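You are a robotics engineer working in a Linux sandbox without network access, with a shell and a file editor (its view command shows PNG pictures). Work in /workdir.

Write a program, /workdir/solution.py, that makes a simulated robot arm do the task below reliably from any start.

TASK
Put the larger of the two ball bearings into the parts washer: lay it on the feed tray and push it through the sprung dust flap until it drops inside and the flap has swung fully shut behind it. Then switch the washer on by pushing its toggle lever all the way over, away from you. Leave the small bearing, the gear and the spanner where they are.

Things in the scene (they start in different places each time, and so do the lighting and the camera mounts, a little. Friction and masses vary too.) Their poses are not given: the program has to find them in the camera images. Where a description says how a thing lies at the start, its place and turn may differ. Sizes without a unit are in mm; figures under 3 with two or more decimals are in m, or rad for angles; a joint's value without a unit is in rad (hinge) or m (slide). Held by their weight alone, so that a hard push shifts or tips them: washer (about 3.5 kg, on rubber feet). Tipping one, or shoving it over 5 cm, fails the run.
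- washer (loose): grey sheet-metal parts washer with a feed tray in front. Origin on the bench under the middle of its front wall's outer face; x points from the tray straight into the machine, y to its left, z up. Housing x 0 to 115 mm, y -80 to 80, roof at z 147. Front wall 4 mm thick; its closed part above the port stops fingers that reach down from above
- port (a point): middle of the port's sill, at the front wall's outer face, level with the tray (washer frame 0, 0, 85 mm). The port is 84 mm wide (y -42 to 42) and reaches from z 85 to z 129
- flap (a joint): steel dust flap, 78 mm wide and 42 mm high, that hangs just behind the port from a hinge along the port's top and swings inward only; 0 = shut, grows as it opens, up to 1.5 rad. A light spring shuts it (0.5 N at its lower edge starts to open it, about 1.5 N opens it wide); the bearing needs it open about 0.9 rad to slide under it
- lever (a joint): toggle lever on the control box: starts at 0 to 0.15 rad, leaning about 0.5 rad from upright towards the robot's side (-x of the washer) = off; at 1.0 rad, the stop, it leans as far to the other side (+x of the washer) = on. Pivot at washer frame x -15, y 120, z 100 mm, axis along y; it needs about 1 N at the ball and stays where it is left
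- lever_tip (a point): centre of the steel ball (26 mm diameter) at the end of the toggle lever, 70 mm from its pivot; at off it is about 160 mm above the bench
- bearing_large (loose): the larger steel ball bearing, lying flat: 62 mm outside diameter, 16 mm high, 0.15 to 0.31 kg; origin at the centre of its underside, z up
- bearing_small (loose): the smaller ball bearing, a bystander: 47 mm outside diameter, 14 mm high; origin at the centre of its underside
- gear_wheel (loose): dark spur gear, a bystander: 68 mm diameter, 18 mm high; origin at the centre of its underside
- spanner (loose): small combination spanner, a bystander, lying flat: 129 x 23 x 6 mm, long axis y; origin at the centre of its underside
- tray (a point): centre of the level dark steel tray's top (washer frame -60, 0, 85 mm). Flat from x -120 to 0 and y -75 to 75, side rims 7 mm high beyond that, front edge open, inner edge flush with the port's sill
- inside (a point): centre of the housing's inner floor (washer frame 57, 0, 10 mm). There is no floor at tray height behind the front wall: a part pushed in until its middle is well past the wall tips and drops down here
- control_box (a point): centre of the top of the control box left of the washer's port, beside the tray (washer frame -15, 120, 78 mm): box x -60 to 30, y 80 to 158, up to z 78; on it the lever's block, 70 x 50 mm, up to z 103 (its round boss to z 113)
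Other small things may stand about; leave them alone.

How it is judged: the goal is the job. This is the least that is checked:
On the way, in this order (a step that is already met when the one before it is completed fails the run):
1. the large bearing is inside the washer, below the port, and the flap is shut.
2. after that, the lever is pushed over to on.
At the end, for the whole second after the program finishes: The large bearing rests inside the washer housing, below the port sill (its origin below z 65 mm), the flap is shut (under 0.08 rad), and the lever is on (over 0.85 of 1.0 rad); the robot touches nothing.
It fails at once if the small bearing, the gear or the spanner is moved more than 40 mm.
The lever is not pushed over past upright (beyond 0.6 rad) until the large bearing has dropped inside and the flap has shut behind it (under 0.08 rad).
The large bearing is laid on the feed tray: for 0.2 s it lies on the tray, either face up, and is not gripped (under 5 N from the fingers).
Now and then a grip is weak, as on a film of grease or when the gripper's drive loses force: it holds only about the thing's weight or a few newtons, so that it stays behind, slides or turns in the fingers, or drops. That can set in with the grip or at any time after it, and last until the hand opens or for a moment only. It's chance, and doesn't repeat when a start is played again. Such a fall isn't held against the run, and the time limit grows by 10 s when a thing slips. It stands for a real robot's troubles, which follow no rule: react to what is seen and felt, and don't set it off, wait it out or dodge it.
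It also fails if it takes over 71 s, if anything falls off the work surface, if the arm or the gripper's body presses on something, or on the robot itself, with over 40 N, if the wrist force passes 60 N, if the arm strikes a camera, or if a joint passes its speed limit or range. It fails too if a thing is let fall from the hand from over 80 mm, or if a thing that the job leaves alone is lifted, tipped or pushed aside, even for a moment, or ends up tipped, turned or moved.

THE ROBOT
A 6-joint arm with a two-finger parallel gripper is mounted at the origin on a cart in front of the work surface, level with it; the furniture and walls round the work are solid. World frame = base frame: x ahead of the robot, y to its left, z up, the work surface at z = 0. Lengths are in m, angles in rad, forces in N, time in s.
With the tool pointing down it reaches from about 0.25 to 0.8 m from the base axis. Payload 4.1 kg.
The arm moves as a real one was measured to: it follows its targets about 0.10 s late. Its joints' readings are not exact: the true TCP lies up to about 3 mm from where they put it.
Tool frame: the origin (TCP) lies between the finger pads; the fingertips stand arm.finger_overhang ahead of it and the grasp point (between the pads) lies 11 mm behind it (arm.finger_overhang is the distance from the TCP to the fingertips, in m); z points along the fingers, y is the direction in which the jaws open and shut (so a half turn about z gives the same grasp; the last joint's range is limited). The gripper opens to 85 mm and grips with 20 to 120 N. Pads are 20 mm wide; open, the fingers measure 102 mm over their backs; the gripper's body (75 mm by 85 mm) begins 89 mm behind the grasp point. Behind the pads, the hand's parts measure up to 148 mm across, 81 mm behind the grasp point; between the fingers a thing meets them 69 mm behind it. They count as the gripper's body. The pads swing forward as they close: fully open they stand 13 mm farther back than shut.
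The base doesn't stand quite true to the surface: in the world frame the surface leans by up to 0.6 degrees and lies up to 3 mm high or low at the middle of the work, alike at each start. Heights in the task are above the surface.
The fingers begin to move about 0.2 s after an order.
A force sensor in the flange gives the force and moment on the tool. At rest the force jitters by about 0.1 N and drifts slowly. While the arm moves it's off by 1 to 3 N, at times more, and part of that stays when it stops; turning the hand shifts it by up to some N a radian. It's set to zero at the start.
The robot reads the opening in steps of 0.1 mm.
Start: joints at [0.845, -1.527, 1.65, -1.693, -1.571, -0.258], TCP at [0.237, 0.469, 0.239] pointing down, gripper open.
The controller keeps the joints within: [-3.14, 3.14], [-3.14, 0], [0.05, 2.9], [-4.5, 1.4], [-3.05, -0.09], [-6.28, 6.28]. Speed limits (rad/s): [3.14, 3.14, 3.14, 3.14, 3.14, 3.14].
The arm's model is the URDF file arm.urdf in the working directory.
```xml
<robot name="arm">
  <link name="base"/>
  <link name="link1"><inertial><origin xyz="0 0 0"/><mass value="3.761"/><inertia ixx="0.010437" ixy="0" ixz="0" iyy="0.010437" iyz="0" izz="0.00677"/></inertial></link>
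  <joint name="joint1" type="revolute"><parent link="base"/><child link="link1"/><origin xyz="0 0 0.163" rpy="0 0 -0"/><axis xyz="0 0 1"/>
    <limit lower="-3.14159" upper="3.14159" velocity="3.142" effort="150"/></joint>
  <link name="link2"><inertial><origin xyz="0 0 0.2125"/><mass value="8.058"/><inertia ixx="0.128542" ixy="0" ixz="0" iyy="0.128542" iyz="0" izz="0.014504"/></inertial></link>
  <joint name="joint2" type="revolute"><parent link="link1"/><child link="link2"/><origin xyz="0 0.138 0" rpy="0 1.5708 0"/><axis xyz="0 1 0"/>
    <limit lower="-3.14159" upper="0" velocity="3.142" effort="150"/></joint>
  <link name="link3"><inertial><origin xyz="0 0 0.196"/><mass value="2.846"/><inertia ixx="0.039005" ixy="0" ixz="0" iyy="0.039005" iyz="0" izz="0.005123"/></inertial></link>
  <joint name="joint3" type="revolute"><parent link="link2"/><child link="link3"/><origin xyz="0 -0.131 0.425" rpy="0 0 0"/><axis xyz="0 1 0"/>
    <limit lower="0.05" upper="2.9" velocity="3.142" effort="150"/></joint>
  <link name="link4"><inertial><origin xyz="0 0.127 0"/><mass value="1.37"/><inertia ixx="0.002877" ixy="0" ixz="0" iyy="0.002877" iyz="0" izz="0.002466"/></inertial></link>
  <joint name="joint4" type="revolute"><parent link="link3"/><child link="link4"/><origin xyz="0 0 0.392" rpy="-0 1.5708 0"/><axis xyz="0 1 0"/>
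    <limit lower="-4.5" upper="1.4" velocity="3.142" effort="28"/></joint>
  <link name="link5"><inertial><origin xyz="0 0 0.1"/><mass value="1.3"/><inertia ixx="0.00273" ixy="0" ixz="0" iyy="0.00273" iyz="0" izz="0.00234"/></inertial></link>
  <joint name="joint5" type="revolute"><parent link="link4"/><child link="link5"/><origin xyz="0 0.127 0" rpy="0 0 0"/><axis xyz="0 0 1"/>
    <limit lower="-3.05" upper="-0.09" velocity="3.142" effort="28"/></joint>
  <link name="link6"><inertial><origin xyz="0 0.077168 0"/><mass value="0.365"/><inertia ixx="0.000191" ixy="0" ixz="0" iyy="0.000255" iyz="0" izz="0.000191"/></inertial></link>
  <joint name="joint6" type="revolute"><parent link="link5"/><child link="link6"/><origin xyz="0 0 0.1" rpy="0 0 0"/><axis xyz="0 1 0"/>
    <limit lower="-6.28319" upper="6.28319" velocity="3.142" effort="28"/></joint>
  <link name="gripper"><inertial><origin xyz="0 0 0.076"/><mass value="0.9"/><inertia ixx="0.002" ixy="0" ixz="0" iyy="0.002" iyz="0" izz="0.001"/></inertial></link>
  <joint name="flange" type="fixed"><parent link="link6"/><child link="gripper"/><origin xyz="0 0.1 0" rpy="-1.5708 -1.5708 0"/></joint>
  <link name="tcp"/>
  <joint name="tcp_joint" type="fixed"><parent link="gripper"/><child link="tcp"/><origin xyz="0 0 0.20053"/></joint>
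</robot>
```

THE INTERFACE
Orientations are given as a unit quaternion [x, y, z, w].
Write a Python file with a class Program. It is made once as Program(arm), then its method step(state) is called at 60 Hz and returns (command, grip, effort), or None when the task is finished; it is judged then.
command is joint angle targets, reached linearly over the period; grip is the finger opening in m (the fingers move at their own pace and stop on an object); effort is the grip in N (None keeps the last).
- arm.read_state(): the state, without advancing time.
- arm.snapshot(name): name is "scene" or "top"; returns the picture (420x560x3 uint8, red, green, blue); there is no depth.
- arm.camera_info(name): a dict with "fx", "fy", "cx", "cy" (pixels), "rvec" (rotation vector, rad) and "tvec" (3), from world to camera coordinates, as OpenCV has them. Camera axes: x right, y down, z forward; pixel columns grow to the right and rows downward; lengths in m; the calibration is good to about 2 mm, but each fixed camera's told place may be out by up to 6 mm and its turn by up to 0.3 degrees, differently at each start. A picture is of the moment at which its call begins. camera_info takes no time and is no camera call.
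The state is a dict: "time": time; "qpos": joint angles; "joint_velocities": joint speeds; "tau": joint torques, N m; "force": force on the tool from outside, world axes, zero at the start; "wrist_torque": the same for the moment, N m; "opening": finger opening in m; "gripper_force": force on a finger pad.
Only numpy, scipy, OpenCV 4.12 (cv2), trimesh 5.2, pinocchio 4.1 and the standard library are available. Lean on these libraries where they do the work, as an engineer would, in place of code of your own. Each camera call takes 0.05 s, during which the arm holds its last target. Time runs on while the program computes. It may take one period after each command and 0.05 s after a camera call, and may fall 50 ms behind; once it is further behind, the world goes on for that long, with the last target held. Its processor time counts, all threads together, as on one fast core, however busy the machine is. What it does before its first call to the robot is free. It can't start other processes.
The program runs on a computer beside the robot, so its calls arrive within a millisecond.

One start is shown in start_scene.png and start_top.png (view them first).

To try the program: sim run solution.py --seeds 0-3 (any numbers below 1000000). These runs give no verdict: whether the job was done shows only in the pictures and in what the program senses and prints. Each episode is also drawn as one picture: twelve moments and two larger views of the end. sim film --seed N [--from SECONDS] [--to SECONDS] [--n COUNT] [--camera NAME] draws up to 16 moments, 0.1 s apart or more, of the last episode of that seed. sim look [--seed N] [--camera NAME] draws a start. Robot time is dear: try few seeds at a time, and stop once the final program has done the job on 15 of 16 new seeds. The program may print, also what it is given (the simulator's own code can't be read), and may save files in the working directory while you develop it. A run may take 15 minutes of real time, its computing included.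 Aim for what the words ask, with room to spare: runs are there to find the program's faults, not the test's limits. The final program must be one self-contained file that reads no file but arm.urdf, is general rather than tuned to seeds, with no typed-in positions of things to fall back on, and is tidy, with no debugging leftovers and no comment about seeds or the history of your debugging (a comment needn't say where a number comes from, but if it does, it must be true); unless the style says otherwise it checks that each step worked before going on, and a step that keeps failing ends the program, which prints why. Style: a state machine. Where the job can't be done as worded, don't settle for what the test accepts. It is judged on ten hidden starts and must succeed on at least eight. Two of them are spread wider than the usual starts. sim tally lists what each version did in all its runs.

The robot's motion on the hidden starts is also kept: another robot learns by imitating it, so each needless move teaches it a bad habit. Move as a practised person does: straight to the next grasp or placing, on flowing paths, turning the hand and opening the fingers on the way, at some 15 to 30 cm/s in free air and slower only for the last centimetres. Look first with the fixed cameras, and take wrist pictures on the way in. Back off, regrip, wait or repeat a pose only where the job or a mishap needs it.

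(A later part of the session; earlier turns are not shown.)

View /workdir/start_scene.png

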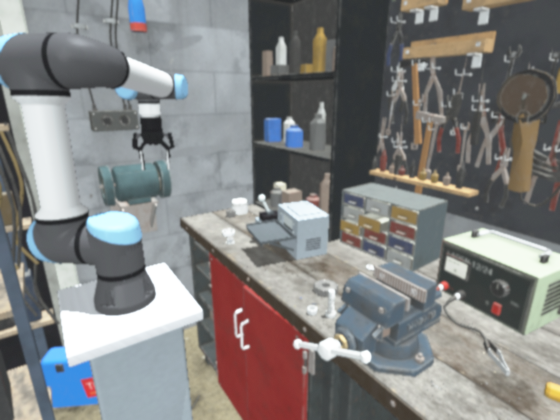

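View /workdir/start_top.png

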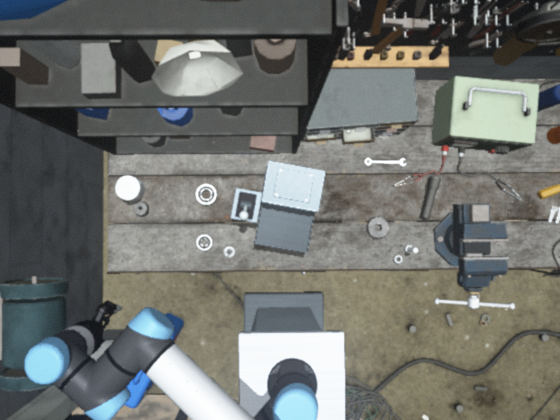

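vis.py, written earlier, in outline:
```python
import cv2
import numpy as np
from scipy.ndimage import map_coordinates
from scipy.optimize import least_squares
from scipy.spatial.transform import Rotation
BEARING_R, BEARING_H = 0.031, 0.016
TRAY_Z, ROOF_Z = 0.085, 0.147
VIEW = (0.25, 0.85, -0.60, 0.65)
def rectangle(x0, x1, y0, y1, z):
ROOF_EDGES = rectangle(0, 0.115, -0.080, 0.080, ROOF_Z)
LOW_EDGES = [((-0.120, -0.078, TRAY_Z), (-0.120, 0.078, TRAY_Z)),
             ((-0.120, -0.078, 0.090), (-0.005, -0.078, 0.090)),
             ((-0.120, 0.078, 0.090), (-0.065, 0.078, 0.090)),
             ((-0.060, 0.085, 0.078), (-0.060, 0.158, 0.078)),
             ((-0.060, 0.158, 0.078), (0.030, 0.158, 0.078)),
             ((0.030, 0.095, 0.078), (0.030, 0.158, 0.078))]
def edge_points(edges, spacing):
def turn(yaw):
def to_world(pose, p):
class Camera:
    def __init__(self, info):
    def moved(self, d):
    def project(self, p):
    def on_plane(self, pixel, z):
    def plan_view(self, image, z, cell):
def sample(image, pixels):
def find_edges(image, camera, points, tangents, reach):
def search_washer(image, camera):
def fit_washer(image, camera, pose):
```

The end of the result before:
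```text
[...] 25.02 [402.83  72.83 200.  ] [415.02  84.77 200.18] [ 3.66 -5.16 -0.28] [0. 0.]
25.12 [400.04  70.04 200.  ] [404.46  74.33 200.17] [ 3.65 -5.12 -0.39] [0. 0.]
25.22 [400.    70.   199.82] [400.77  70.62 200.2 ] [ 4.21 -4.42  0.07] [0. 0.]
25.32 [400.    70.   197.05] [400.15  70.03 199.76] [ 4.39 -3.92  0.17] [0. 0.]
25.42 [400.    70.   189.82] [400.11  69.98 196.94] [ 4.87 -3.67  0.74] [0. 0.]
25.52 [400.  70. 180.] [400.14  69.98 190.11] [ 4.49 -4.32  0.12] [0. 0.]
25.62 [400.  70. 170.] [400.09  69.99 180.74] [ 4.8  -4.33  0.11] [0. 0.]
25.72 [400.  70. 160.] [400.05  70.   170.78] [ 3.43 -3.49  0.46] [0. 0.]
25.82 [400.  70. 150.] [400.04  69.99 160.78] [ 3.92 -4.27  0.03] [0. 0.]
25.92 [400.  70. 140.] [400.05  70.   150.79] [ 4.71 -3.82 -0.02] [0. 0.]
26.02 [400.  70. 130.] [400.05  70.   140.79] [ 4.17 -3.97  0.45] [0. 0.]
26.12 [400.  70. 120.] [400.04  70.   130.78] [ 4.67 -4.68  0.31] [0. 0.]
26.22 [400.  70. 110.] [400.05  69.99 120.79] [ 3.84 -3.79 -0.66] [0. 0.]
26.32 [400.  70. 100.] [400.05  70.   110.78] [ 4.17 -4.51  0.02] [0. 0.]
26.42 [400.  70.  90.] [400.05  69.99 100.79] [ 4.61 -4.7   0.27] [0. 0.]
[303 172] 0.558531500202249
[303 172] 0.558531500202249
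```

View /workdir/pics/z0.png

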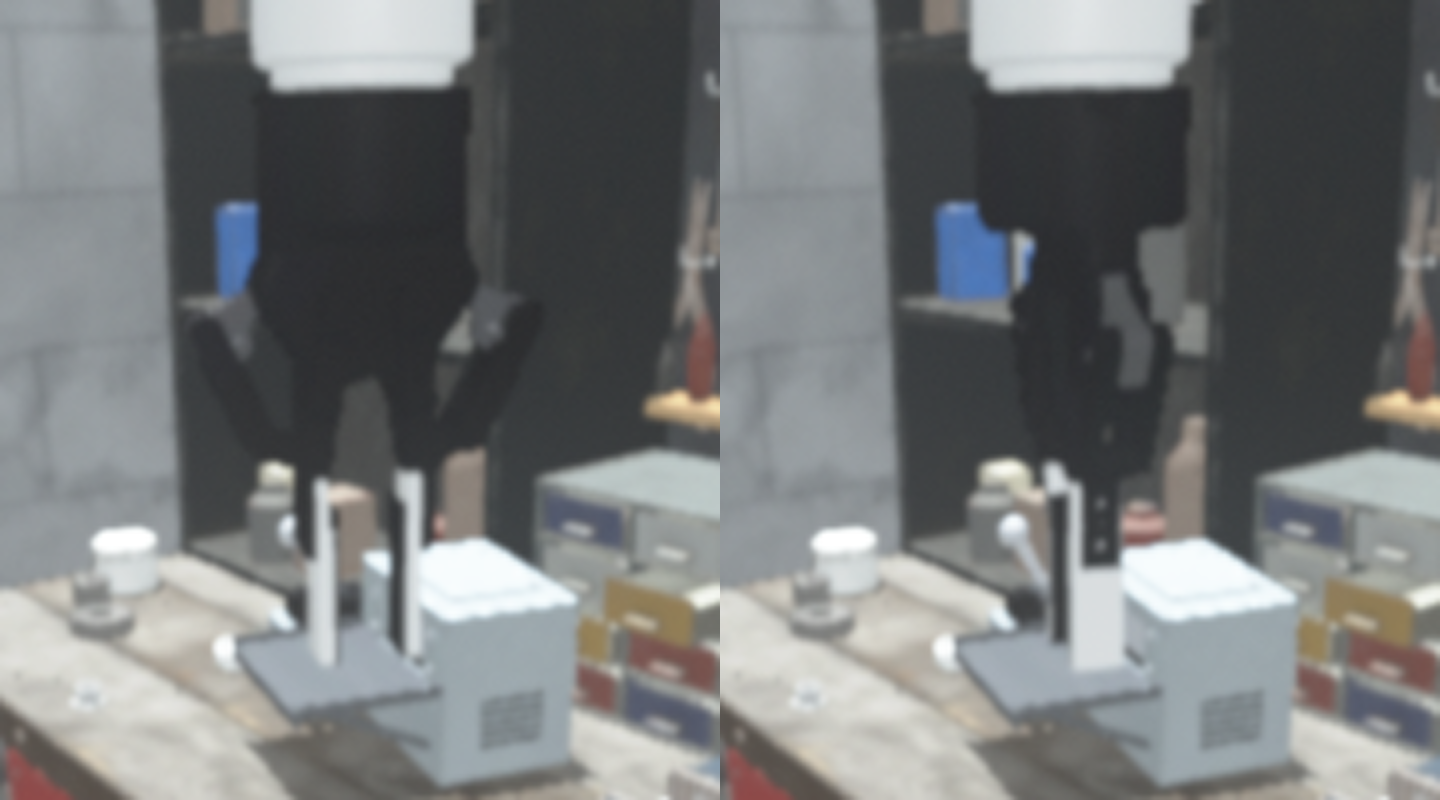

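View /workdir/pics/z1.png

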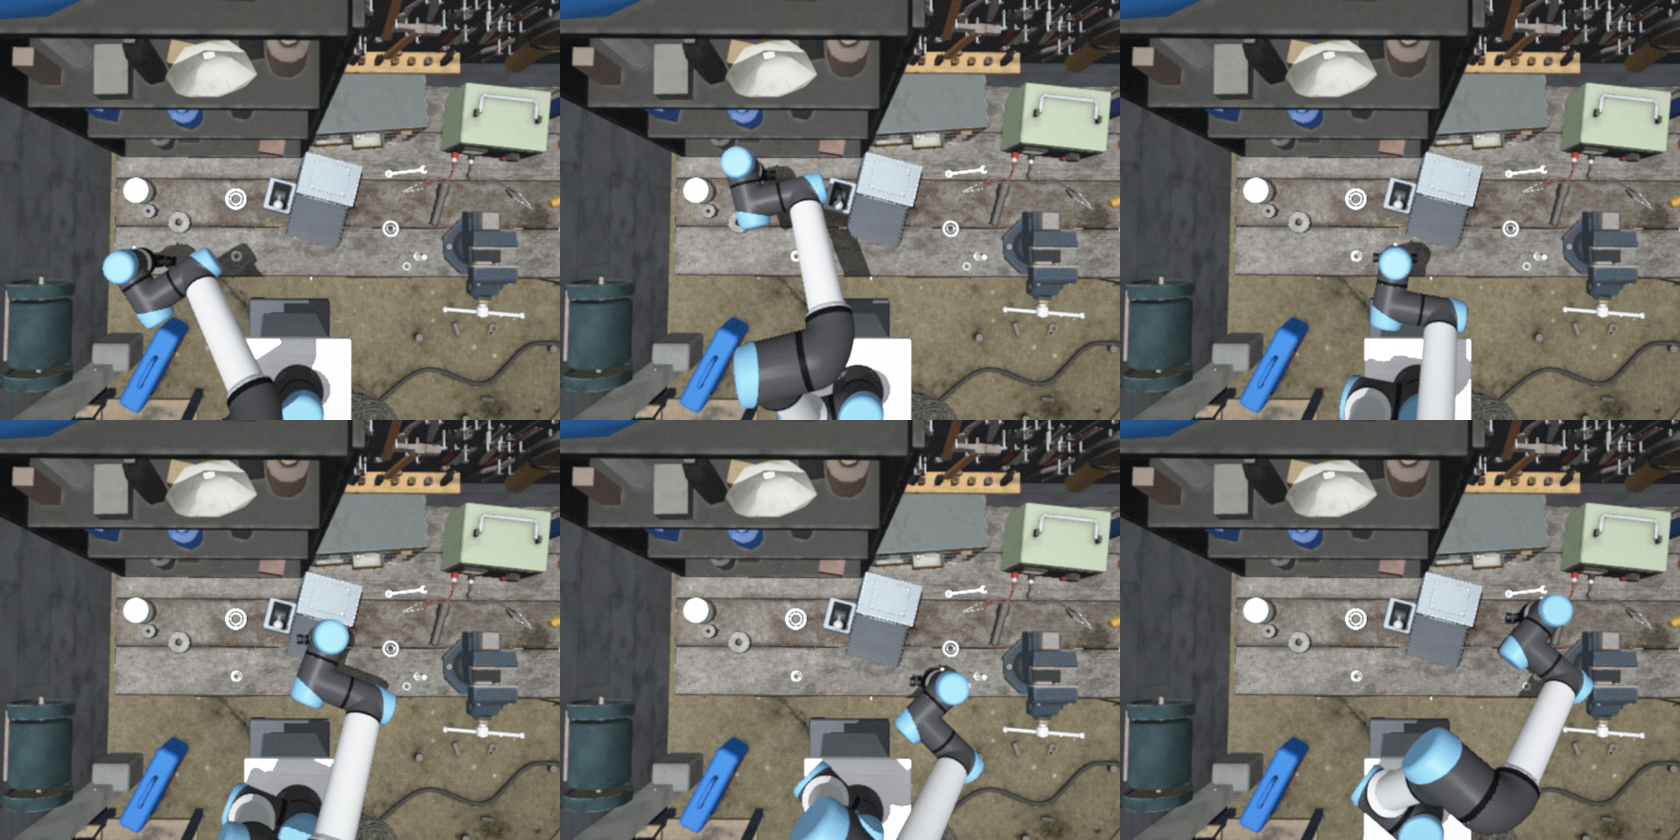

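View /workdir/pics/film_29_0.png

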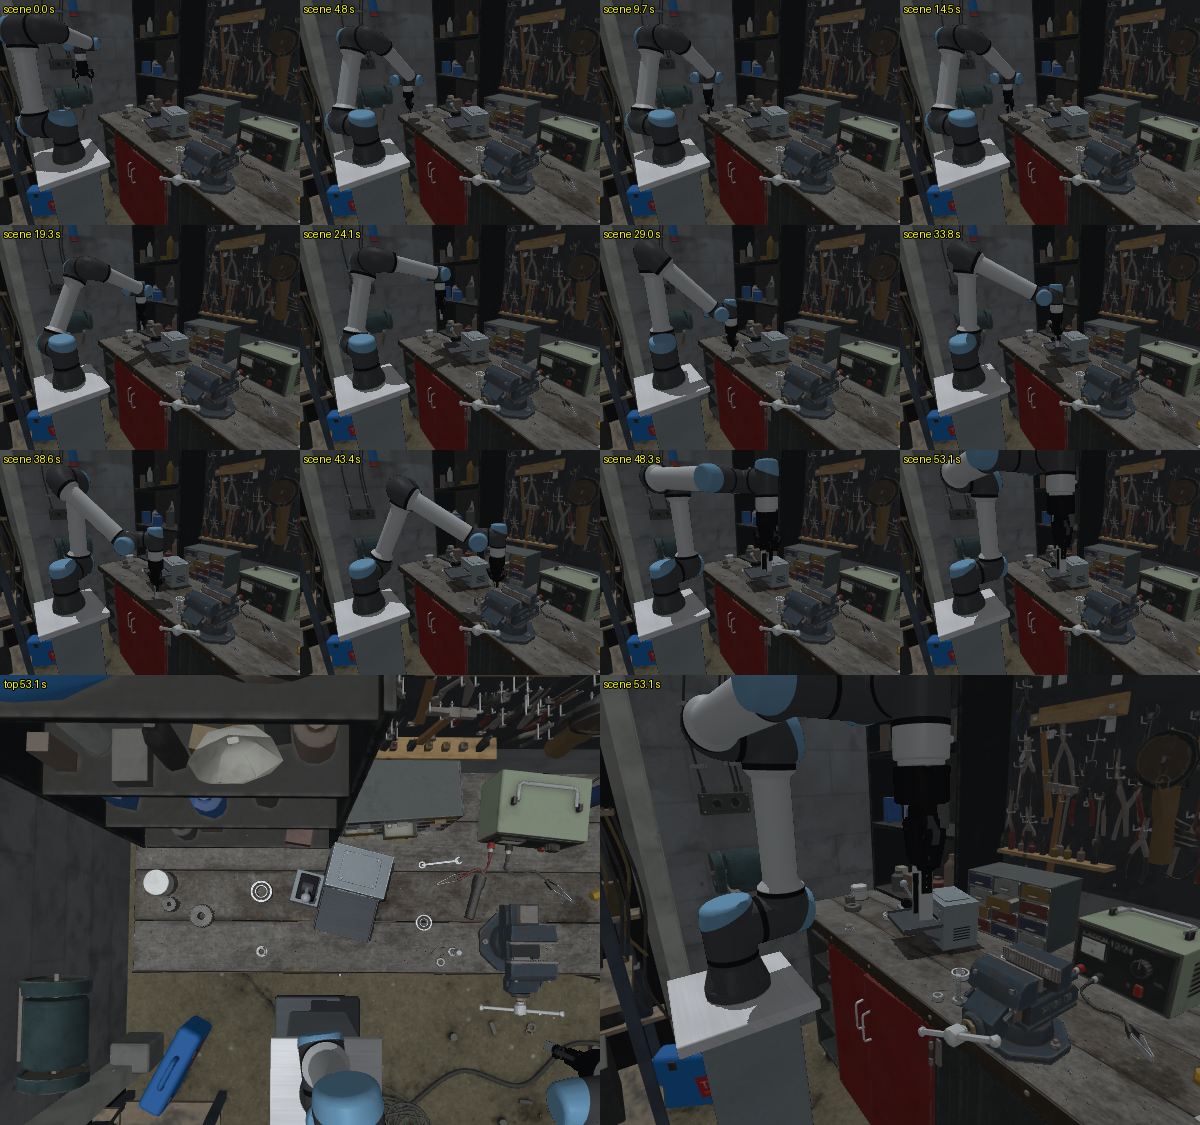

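```bash
cd /workdir; python - <<'E'
import pickle,numpy as np,cv2
np.set_printoptions(suppress=True,precision=2,linewidth=160)
L,P=pickle.load(open('data/probe.pkl','rb'));L=np.array(L)
def show(a,b,k=1):
    for r in L[(L[:,0]>a)&(L[:,0]<b)][::k]:print(round(r[0],2),r[1:4]*1e3,r[6:9]*1e3,r[9:12],r[12:]*1e3)
show(33.7,34.4);print();show(34.4,34.8,2)
A=np.array([(.39,.42,.22),(.63,.3,.37),(.4,.07,-1.22),(.39,-.2,-2.75),(.57,-.3,-2.95)]);M=np.c_[np.ones(5),A[:,0]-.5,A[:,1]];c=np.linalg.lstsq(M,A[:,2])[0];print(c,M@c-A[:,2])
from vis import *
import pinocchio as pin
m=pin.buildModelFromUrdf('arm.urdf');D=m.createData()
A=np.linspace(0,2*np.pi,40,endpoint=False);U=np.c_[np.cos(A),np.sin(A),0*A]
def rim(c,im,b,h,r):
    P=b+U*r+[0,0,h];view=(b-c.centre)[:2];far=U[:,:2]@view/np.linalg.norm(view)>-0.1
    px=c.project(P);n=c.project(P+1e-3*U)-px;n/=np.linalg.norm(n,axis=1,keepdims=True)
    g=np.arange(-8,8.01,.25);S=np.stack(np.meshgrid(g,g),-1).reshape(-1,1,2)
    sc=np.sqrt(np.clip(sample(im,S+(px-.8*n)[far])-sample(im,S+(px+.8*n)[far]),0,None)).mean(1)
    return S[sc.argmax(),0],sc.max(),c.project(b+[0,0,h])
import glob
d=pickle.load(open(sorted(glob.glob('data/cap*'))[3],'rb'))
for st,d in [(d['state'],d)]+P[:6]:
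    pin.framesForwardKinematics(m,D,st['qpos']);im=d['top'][0].astype(np.float32)
    print(rim(Camera(d['top'][1]),im[...,2],D.oMf[m.getFrameId('link6')].translation,.05,.0355),rim(Camera(d['top'][1]),im[...,2]-im[...,0],D.oMf[m.getFrameId('link6')].translation,.05,.0355)[:2])
E
```

```text
33.72 [505.  -48.   91.5] [505.   -48.    93.12] [ 4.82 -3.84 -0.03] [0. 0.]
33.73 [505.   -48.    91.25] [505.01 -48.01  92.88] [ 4.3  -3.65  0.05] [0. 0.]
33.75 [505. -48.  91.] [505.   -48.01  92.62] [ 4.68 -4.15 -0.2 ] [0. 0.]
33.77 [505.   -48.    90.75] [505.   -48.    92.36] [ 4.82 -3.95 -0.11] [0. 0.]
33.78 [505.  -48.   90.5] [505.   -48.    92.12] [ 4.46 -4.   -0.05] [0. 0.]
33.8 [505.   -48.    90.25] [505.   -48.    91.86] [ 4.93 -4.08  0.23] [0. 0.]
33.82 [505. -48.  90.] [505.   -48.    91.62] [ 4.93 -4.07  0.43] [0. 0.]
33.83 [505.   -48.    89.75] [505.   -48.    91.37] [ 4.93 -4.05  0.17] [0. 0.]
33.85 [505.  -48.   89.5] [505.   -48.    91.12] [ 4.53 -4.43  0.46] [0. 0.]
33.87 [505.   -48.    89.25] [505.   -48.    90.86] [ 4.26 -4.1   0.57] [0. 0.]
33.88 [505. -48.  89.] [505.01 -47.99  90.62] [ 4.35 -4.46  0.51] [0. 0.]
33.9 [505.   -48.    88.75] [505.01 -48.    90.37] [ 4.69 -4.49  0.61] [0. 0.]
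33.92 [505.  -48.   88.5] [505.   -48.    90.11] [ 4.23 -4.6   0.83] [0. 0.]
33.93 [505.   -48.    88.25] [505.   -47.99  89.87] [ 4.12 -4.37  0.37] [0. 0.]
33.95 [505. -48.  88.] [505.   -48.    89.61] [ 4.29 -4.37  0.56] [0. 0.]
33.97 [505.   -48.    87.75] [505.   -48.    89.37] [ 3.92 -4.4   0.2 ] [0. 0.]
33.98 [505.  -48.   87.5] [505.   -48.    89.11] [ 4.47 -4.25  0.3 ] [0. 0.]
34.0 [505.   -48.    87.25] [505.   -48.    88.87] [ 4.73 -4.56  0.49] [0. 0.]
34.02 [505. -48.  87.] [505.   -47.99  88.61] [ 3.48 -3.79  3.21] [0. 0.]
34.03 [505.   -48.    88.42] [505.03 -48.01  88.42] [-0.03 -3.49  9.03] [0. 0.]
34.05 [505.   -48.    88.42] [505.03 -48.03  88.27] [-2.35 -2.82 15.22] [0. 0.]
34.07 [505.   -48.    88.42] [505.04 -48.06  88.22] [-3.44 -2.67 17.3 ] [0. 0.]
34.08 [505.   -48.    88.42] [505.04 -48.06  88.27] [-1.51 -2.82 14.18] [0. 0.]
34.1 [505.   -48.    88.42] [505.06 -48.06  88.38] [ 0.   -3.25  9.68] [-0.  0.]
34.12 [505.   -48.    88.42] [505.06 -48.05  88.46] [ 1.28 -3.52  6.96] [-0.  0.]
34.13 [505.   -48.    88.42] [505.04 -48.05  88.51] [ 1.75 -3.89  5.13] [-0.  0.]
34.15 [505.   -48.    88.42] [505.05 -48.04  88.55] [ 2.72 -3.78  4.35] [-0.  0.]
34.17 [505.   -48.    88.42] [505.04 -48.04  88.56] [ 2.41 -4.03  3.52] [-0.  0.]
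34.18 [505.   -48.    88.42] [505.04 -48.03  88.57] [ 2.69 -3.67  3.49] [-0.  0.]
34.2 [505.   -48.    88.42] [505.06 -48.04  88.59] [ 3.   -3.86  3.24] [-0.  0.]
34.22 [505.   -48.    88.42] [505.06 -48.04  88.59] [ 2.83 -3.97  3.19] [-0.  0.]
34.23 [505.   -48.    88.42] [505.07 -48.05  88.6 ] [ 3.36 -3.92  3.1 ] [-0.  0.]
34.25 [505.   -48.    88.42] [505.07 -48.04  88.59] [ 3.1  -4.22  3.29] [-0.  0.]
34.27 [505.   -48.    88.42] [505.06 -48.04  88.59] [ 3.5  -3.96  3.2 ] [-0.  0.]
34.28 [505.   -48.    88.42] [505.06 -48.04  88.59] [ 3.19 -3.93  3.44] [-0.  0.]
34.3 [505.   -48.    88.42] [505.05 -48.05  88.58] [ 3.34 -4.19  3.05] [-0.  0.]
34.32 [505.   -48.    88.42] [505.06 -48.05  88.59] [ 3.29 -4.16  2.8 ] [-0.  0.]
34.33 [505.   -48.    88.42] [505.06 -48.05  88.6 ] [ 3.35 -3.92  2.96] [-0.  0.]

34.45 [505.   -48.    88.47] [505.06 -48.05  88.59] [ 3.13 -4.22  3.11] [-0.  0.]
34.48 [505.   -48.    88.88] [505.06 -48.05  88.59] [ 3.46 -3.97  3.11] [-0.  0.]
34.52 [505.   -48.    90.03] [505.05 -48.04  88.62] [ 3.83 -4.2   2.42] [-0.  0.]
34.55 [505.   -48.    92.27] [505.   -48.02  88.78] [ 4.43 -4.28  0.18] [-0.  0.]
34.58 [505.  -48.   95.8] [504.92 -47.97  89.29] [ 4.57 -4.33 -0.94] [0. 0.]
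34.62 [505.  -48.  100.6] [504.82 -47.95  90.5 ] [ 4.24 -3.93 -1.21] [0. 0.]
34.65 [505.   -48.   106.69] [504.74 -47.93  92.67] [ 4.59 -3.93 -0.85] [0. 0.]
34.68 [504.99 -48.01 113.87] [504.7  -47.9   95.99] [ 4.44 -4.15 -1.14] [0. 0.]
34.72 [504.85 -48.19 121.56] [504.68 -47.9  100.49] [ 4.86 -4.24 -1.41] [0. 0.]
34.75 [504.36 -48.85 129.02] [504.72 -47.93 106.19] [ 4.79 -4.04 -0.89] [0. 0.]
34.78 [503.28 -50.27 135.58] [504.74 -48.07 112.8 ] [ 5.51 -3.3  -0.76] [0. 0.]
[-1.5   2.28  5.03] [ 0.14 -0.07 -0.16 -0.01  0.1 ]
(array([ 0.  , -2.25]), np.float32(10.547271), array([ 49.47, 365.2 ])) (array([-0.25, -2.  ]), np.float32(7.3654895))
(array([ 0. , -1.5]), np.float32(10.587824), array([118.15, 268.66])) (array([-0.5, -1.5]), np.float32(8.575568))
(array([ 0.25, -1.75]), np.float32(9.944957), array([175.43, 163.08])) (array([ 0.  , -1.75]), np.float32(8.337644))
(array([-0.5,  0. ]), np.float32(9.584422), array([275.28, 263.93])) (array([-0.5,  0.5]), np.float32(7.5566587))
(array([0., 0.]), np.float32(8.766884), array([331.43, 216.72])) (array([ 0.5 , -0.25]), np.float32(7.6614614))
(array([-0.5,  0. ]), np.float32(8.549143), array([394.07, 268.66])) (array([-0.5,  0. ]), np.float32(8.729062))
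(array([0., 0.]), np.float32(9.165723), array([436.82, 189.84])) (array([0.25, 0.  ]), np.float32(8.754561))
```

```bash
cd /workdir; cat > t4.py <<'E'
src=open('t3.py').read().split('SIG=')[0]
exec(src)
def rim(c,im,b,r,side,lim,sign):
    P=b+U*r;view=(b-c.centre)[:2];far=side*(U[:,:2]@view/np.linalg.norm(view))>lim
    px=c.project(P);n=c.project(P+1e-3*U)-px;n/=np.linalg.norm(n,axis=1,keepdims=True)
    g=np.arange(-8,8.01,.2);S=np.stack(np.meshgrid(g,g),-1).reshape(-1,1,2)
    sc=np.sqrt(np.clip(sign*(sample(im,S+(px-.8*n)[far])-sample(im,S+(px+.8*n)[far])),0,None)).mean(1)
    return S[sc.argmax(),0],sc.max(),c.project(b)
for r in(.072,.073,.074,.075,.076,.077):
    o=[rim(c,raw[...,2].astype(np.float32),np.zeros(3),r,-1,-.1,-1) for c,im,B,lm,raw in data];print(r,np.mean([x[1] for x in o]),np.min([x[1] for x in o]),np.mean([x[0] for x in o],0),np.std([x[0] for x in o],0))
M=[(rim(c,raw[...,2].astype(np.float32),B[0]+[0,0,.05],.0355,1,-.1,1),rim(c,raw[...,2].astype(np.float32),np.zeros(3),.075,-1,-.1,-1)) for c,im,B,lm,raw in data]
for st,sr,s1,s2 in((.003,.0025,.5,.2),(.003,.0025,.3,.2),(.003,.0025,.8,.2),(.003,.0025,.5,.4),(.003,.0015,.5,.2),(.003,.0025,50,.2)):
  SIG=np.r_[[st]*3,[sr]*3];L=[];X=[]
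  for (c,im,B,lm,raw),(a,b) in zip(data,M):
    x=least_squares(lambda x:np.r_[(c.moved(x*SIG).project(B[0]+[0,0,.05])-a[2]-a[0])/s1,(c.moved(x*SIG).project(np.zeros(3))-b[2]-b[0])/s2,x],np.zeros(6)).x
    L.append(np.concatenate([c.moved(x*SIG).on_plane(p,z)[:2] for p,z in lm[:2]])*1000);X.append(x)
  L=np.array(L);print(st,sr,s1,s2,L.mean(0),L.std(0),abs(L-L.mean(0)).max(0),np.mean(X,0))
E
python t4.py
```

```text
0.072 10.77495 8.726001 [-0.7  -1.01] [1.48 1.28]
0.073 11.052489 8.987413 [-0.66 -0.59] [1.46 1.27]
0.074 11.197139 9.108977 [-0.61 -0.13] [1.49 1.29]
0.075 11.211419 9.195645 [-0.55  0.29] [1.48 1.3 ]
0.076 11.068533 9.1714525 [-0.53  0.73] [1.48 1.3 ]
0.077 10.761675 8.951348 [-0.46  1.15] [1.51 1.32]
0.003 0.0025 0.5 0.2 [ 591.03  479.46  370.93 -326.39] [1.13 0.8  0.83 1.23] [2.09 1.9  2.22 2.71] [ 0.52  0.23  1.01  0.52  0.07 -0.1 ]
0.003 0.0025 0.3 0.2 [ 591.28  479.64  371.06 -326.5 ] [1.11 0.81 0.83 1.26] [2.02 2.11 2.17 2.82] [ 0.61  0.3   1.18  0.57  0.05 -0.08]
0.003 0.0025 0.8 0.2 [ 590.67  479.17  370.72 -326.24] [1.21 0.87 0.85 1.21] [2.2  1.76 2.29 2.6 ] [ 0.4   0.12  0.74  0.45  0.09 -0.11]
0.003 0.0025 0.5 0.4 [ 590.92  479.77  370.8  -325.74] [1.15 0.82 0.97 1.27] [2.19 2.07 2.41 2.6 ] [ 0.47  0.23  0.82  0.39  0.08 -0.05]
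0.003 0.0015 0.5 0.2 [ 591.16  479.6   370.98 -326.36] [1.26 0.85 0.9  1.23] [2.43 1.82 2.14 2.64] [ 0.58 -0.01  1.08  0.52  0.07 -0.14]
0.003 0.0025 50 0.2 [ 589.72  478.21  370.07 -325.85] [1.62 1.61 1.1  1.23] [2.99 3.96 2.51 2.66] [ 0.1  -0.21 -0.03  0.25  0.13 -0.09]
```

```bash
cd /workdir; mkdir -p looks; (for s in $(seq 100 299); do p=$(sim look --seed $s --camera top | awk '{print $2}'); mv $p looks/$s.png; done >/dev/null 2>&1 &) ; python - <<'E'
from vis import *
import pickle,glob
fs=sorted(glob.glob('data/cap*'));T=[]
for k in(1,9,13,21,11,24):
    d=pickle.load(open(fs[k],'rb'));im=d['top'][0].astype(np.float32);c=Camera(d['top'][1]);q=fit_washer(im,c,search_washer(im,c)[1])[0]
    s=Camera(d['scene'][1]);I=d['scene'][0].astype(np.float32)
    P,Tn=edge_points(ROOF_EDGES+LOW_EDGES[:2],.008);P=to_world(q,P);Tn=Tn@turn(q[2]).T
    px=s.project(P);a=s.project(P+1e-3*Tn)-px;n=a[:,::-1]*[1,-1]/np.linalg.norm(a,axis=1,keepdims=True)
    g=np.arange(-8,8.01,.25);S=np.stack(np.meshgrid(g,g),-1).reshape(-1,1,2)
    sc=np.sqrt(abs(sample(I.mean(2),S+px+.8*n)-sample(I.mean(2),S+px-.8*n))).mean(1);sh=S[sc.argmax(),0];print(sh,sc.max())
    o=(s.project(to_world(q,[-.02,0,.07]))).astype(int)-[50,45];Z=6
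    v=cv2.resize(d['scene'][0][o[1]:o[1]+90,o[0]:o[0]+100,::-1],None,fx=Z,fy=Z,interpolation=cv2.INTER_CUBIC)
    def dots(W,col):
        for pt in s.project(to_world(q,W))+sh:cv2.circle(v,tuple(np.rint((pt-o+.5)*Z-.5).astype(int)),1,col,-1)
    dots(edge_points(ROOF_EDGES+LOW_EDGES[:2],.015)[0],(0,0,255))
    dots([(0,y,z) for y in(-.042,.042) for z in(.085,.129)],(0,255,0))
    dots([(0,y,z) for y in(-.08,-.06) for z in(0,.02,.04,.06)],(255,0,0))
    dots([(x,-.06,.08) for x in(-.02,-.04,-.06,-.08,-.1)],(0,255,255))
    T.append(v)
cv2.imwrite('pics/z0.png',np.vstack([np.hstack(T[:3]),np.hstack(T[3:])]))
E
```

View /workdir/pics/z0.png

```text
[4.75 2.5 ] 5.6078014
[1.75 1.5 ] 6.159055
[0.75 1.  ] 5.141514
[0.75 0.  ] 6.4546924
[-1.25  1.75] 6.031975
[2.75 4.75] 6.4872346
```

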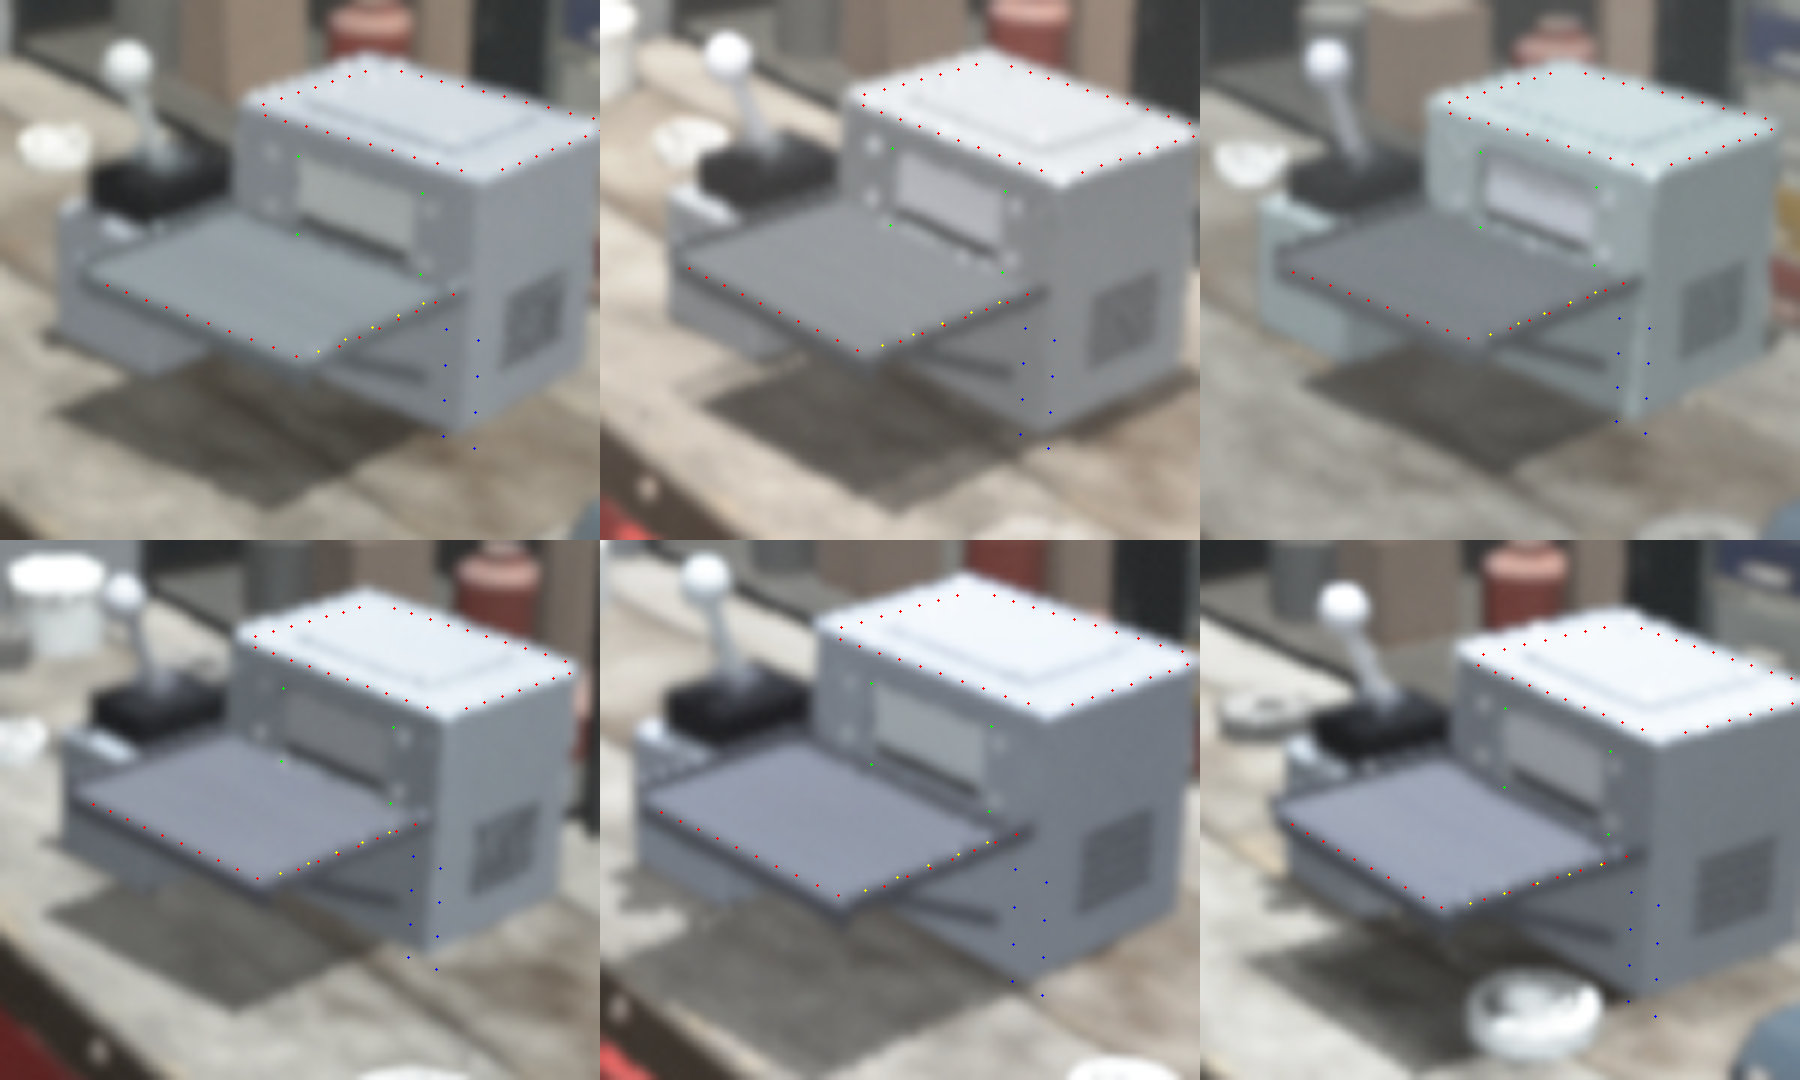

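```bash
cd /workdir; python - <<'E'
from vis import *
import pickle,glob
fs=sorted(glob.glob('data/cap*'));T=[]
for k in(0,11):
    d=pickle.load(open(fs[k],'rb'));im=d['top'][0].astype(np.float32);c=Camera(d['top'][1]);q=fit_washer(im,c,search_washer(im,c)[1])[0]
    s=Camera(d['scene'][1]);print(s.R)
    o=(s.project(to_world(q,[-.0,0,.07]))).astype(int)-[55,50];Z=8
    v=cv2.resize(d['scene'][0][o[1]:o[1]+100,o[0]:o[0]+110,::-1],None,fx=Z,fy=Z,interpolation=cv2.INTER_CUBIC);w=v.copy()
    E=ROOF_EDGES+LOW_EDGES[:2]+rectangle(0,.115,-.08,.08,0)+[((x,y,0),(x,y,.147)) for x,y in((0,-.08),(0,.08),(.115,-.08))]
    for e in E:
        a,b=np.rint((s.project(to_world(q,e))-o+.5)*Z-.5).astype(int);cv2.line(v,tuple(a),tuple(b),(0,0,255),1)
    T.append(np.hstack([w,v]))
cv2.imwrite('pics/z0.png',np.vstack(T))
E
```

View /workdir/pics/z0.png

```text
[[ 0.83350612 -0.55248934  0.0048047 ]
 [-0.16866729 -0.26271957 -0.95001567]
 [ 0.52613582  0.79103348 -0.31216525]]
[[ 0.82695758 -0.56225248 -0.00364803]
 [-0.16828003 -0.24130413 -0.95574795]
 [ 0.53649137  0.79097691 -0.29416414]]
```

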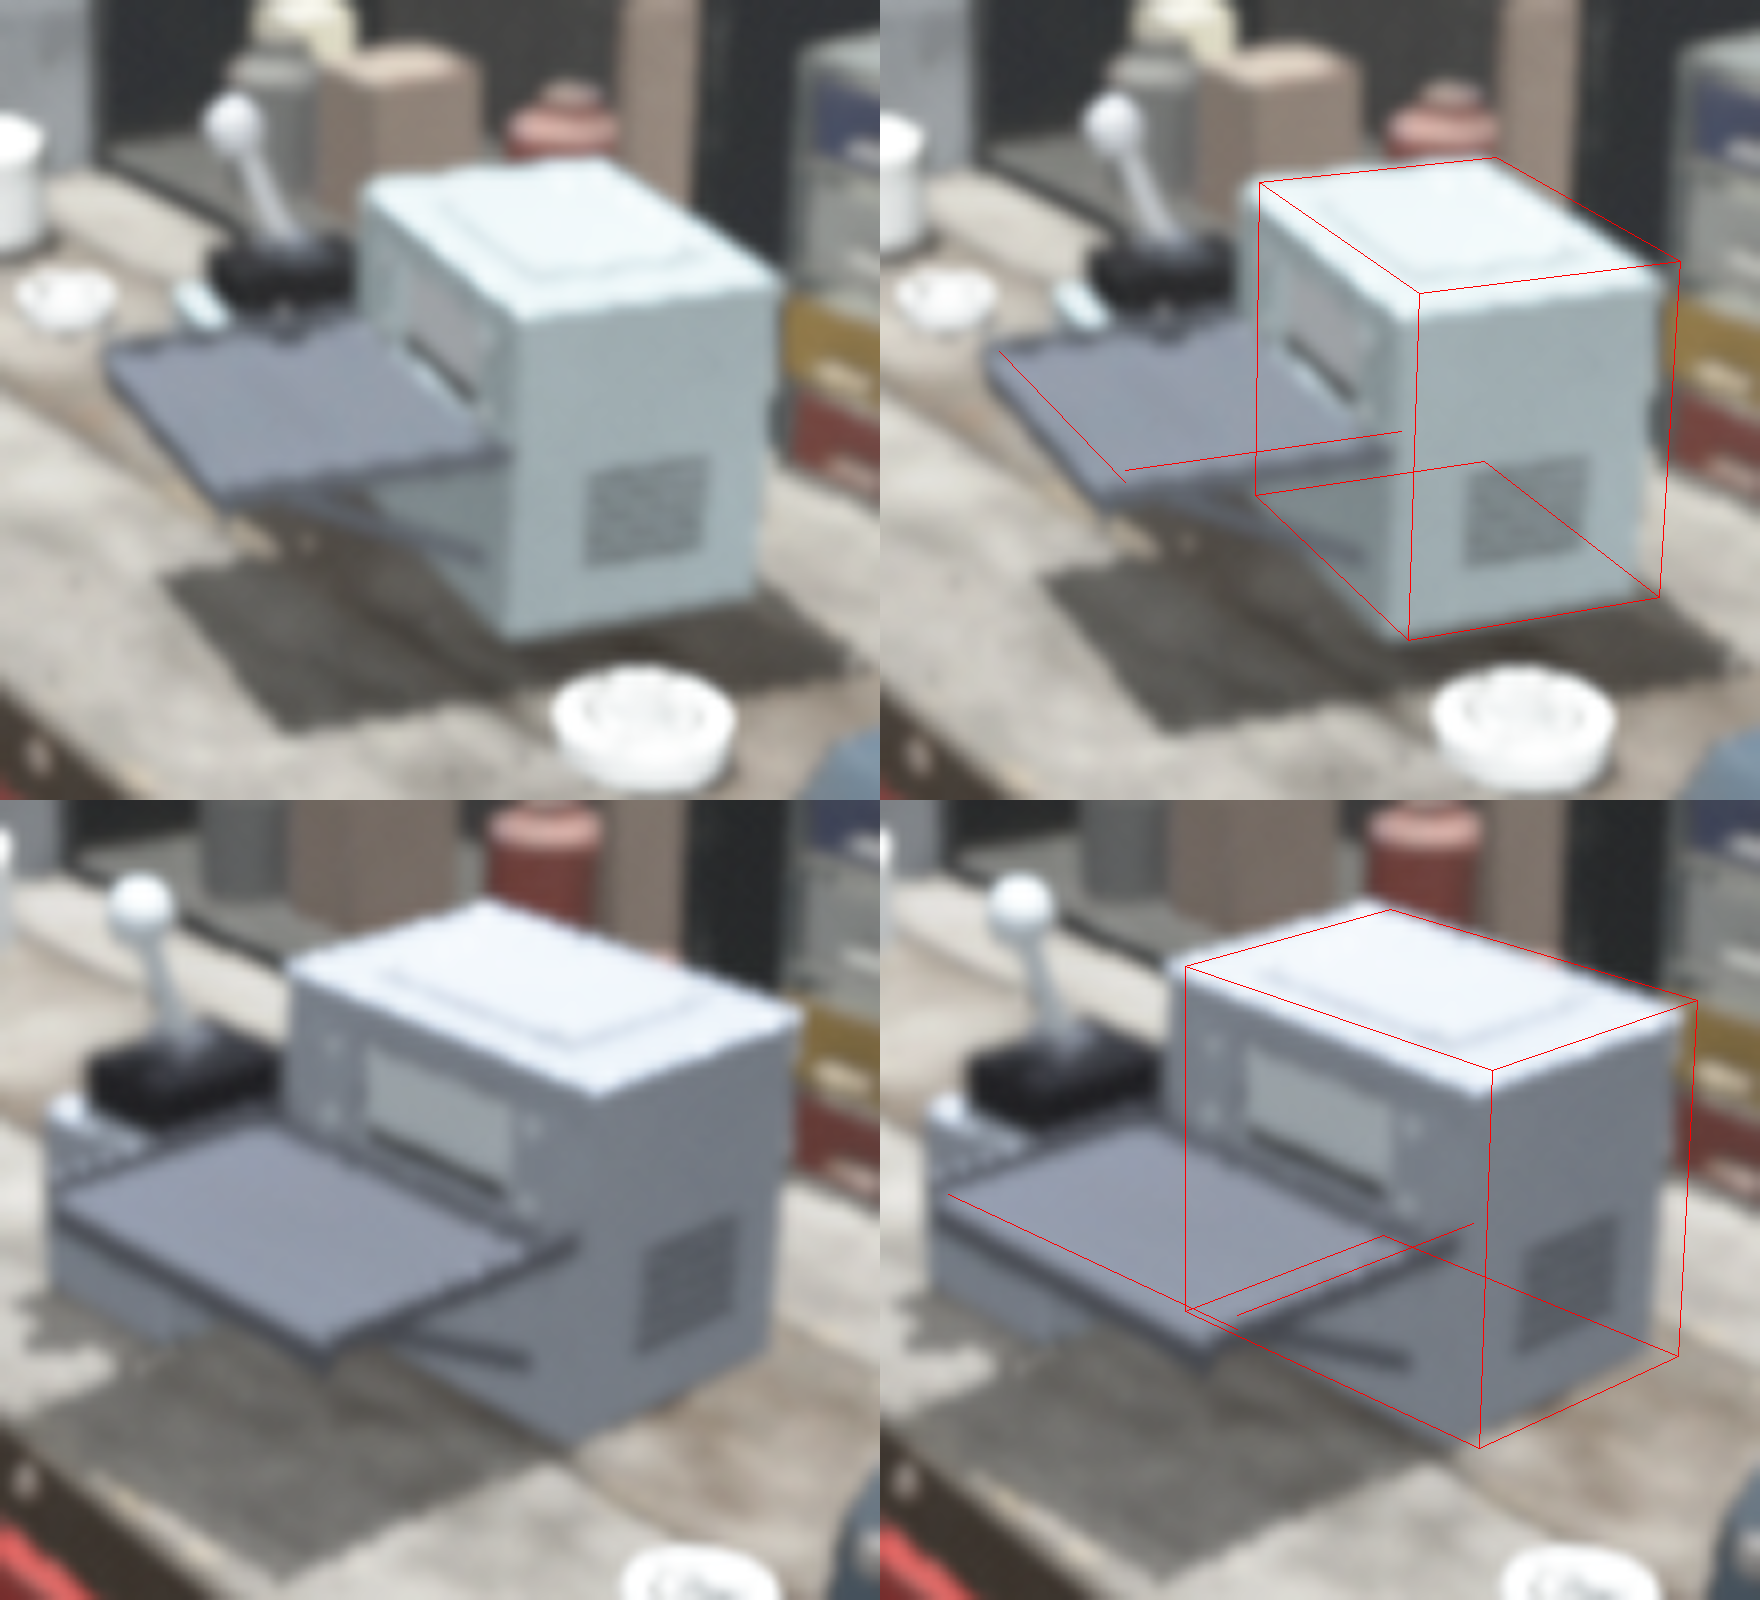

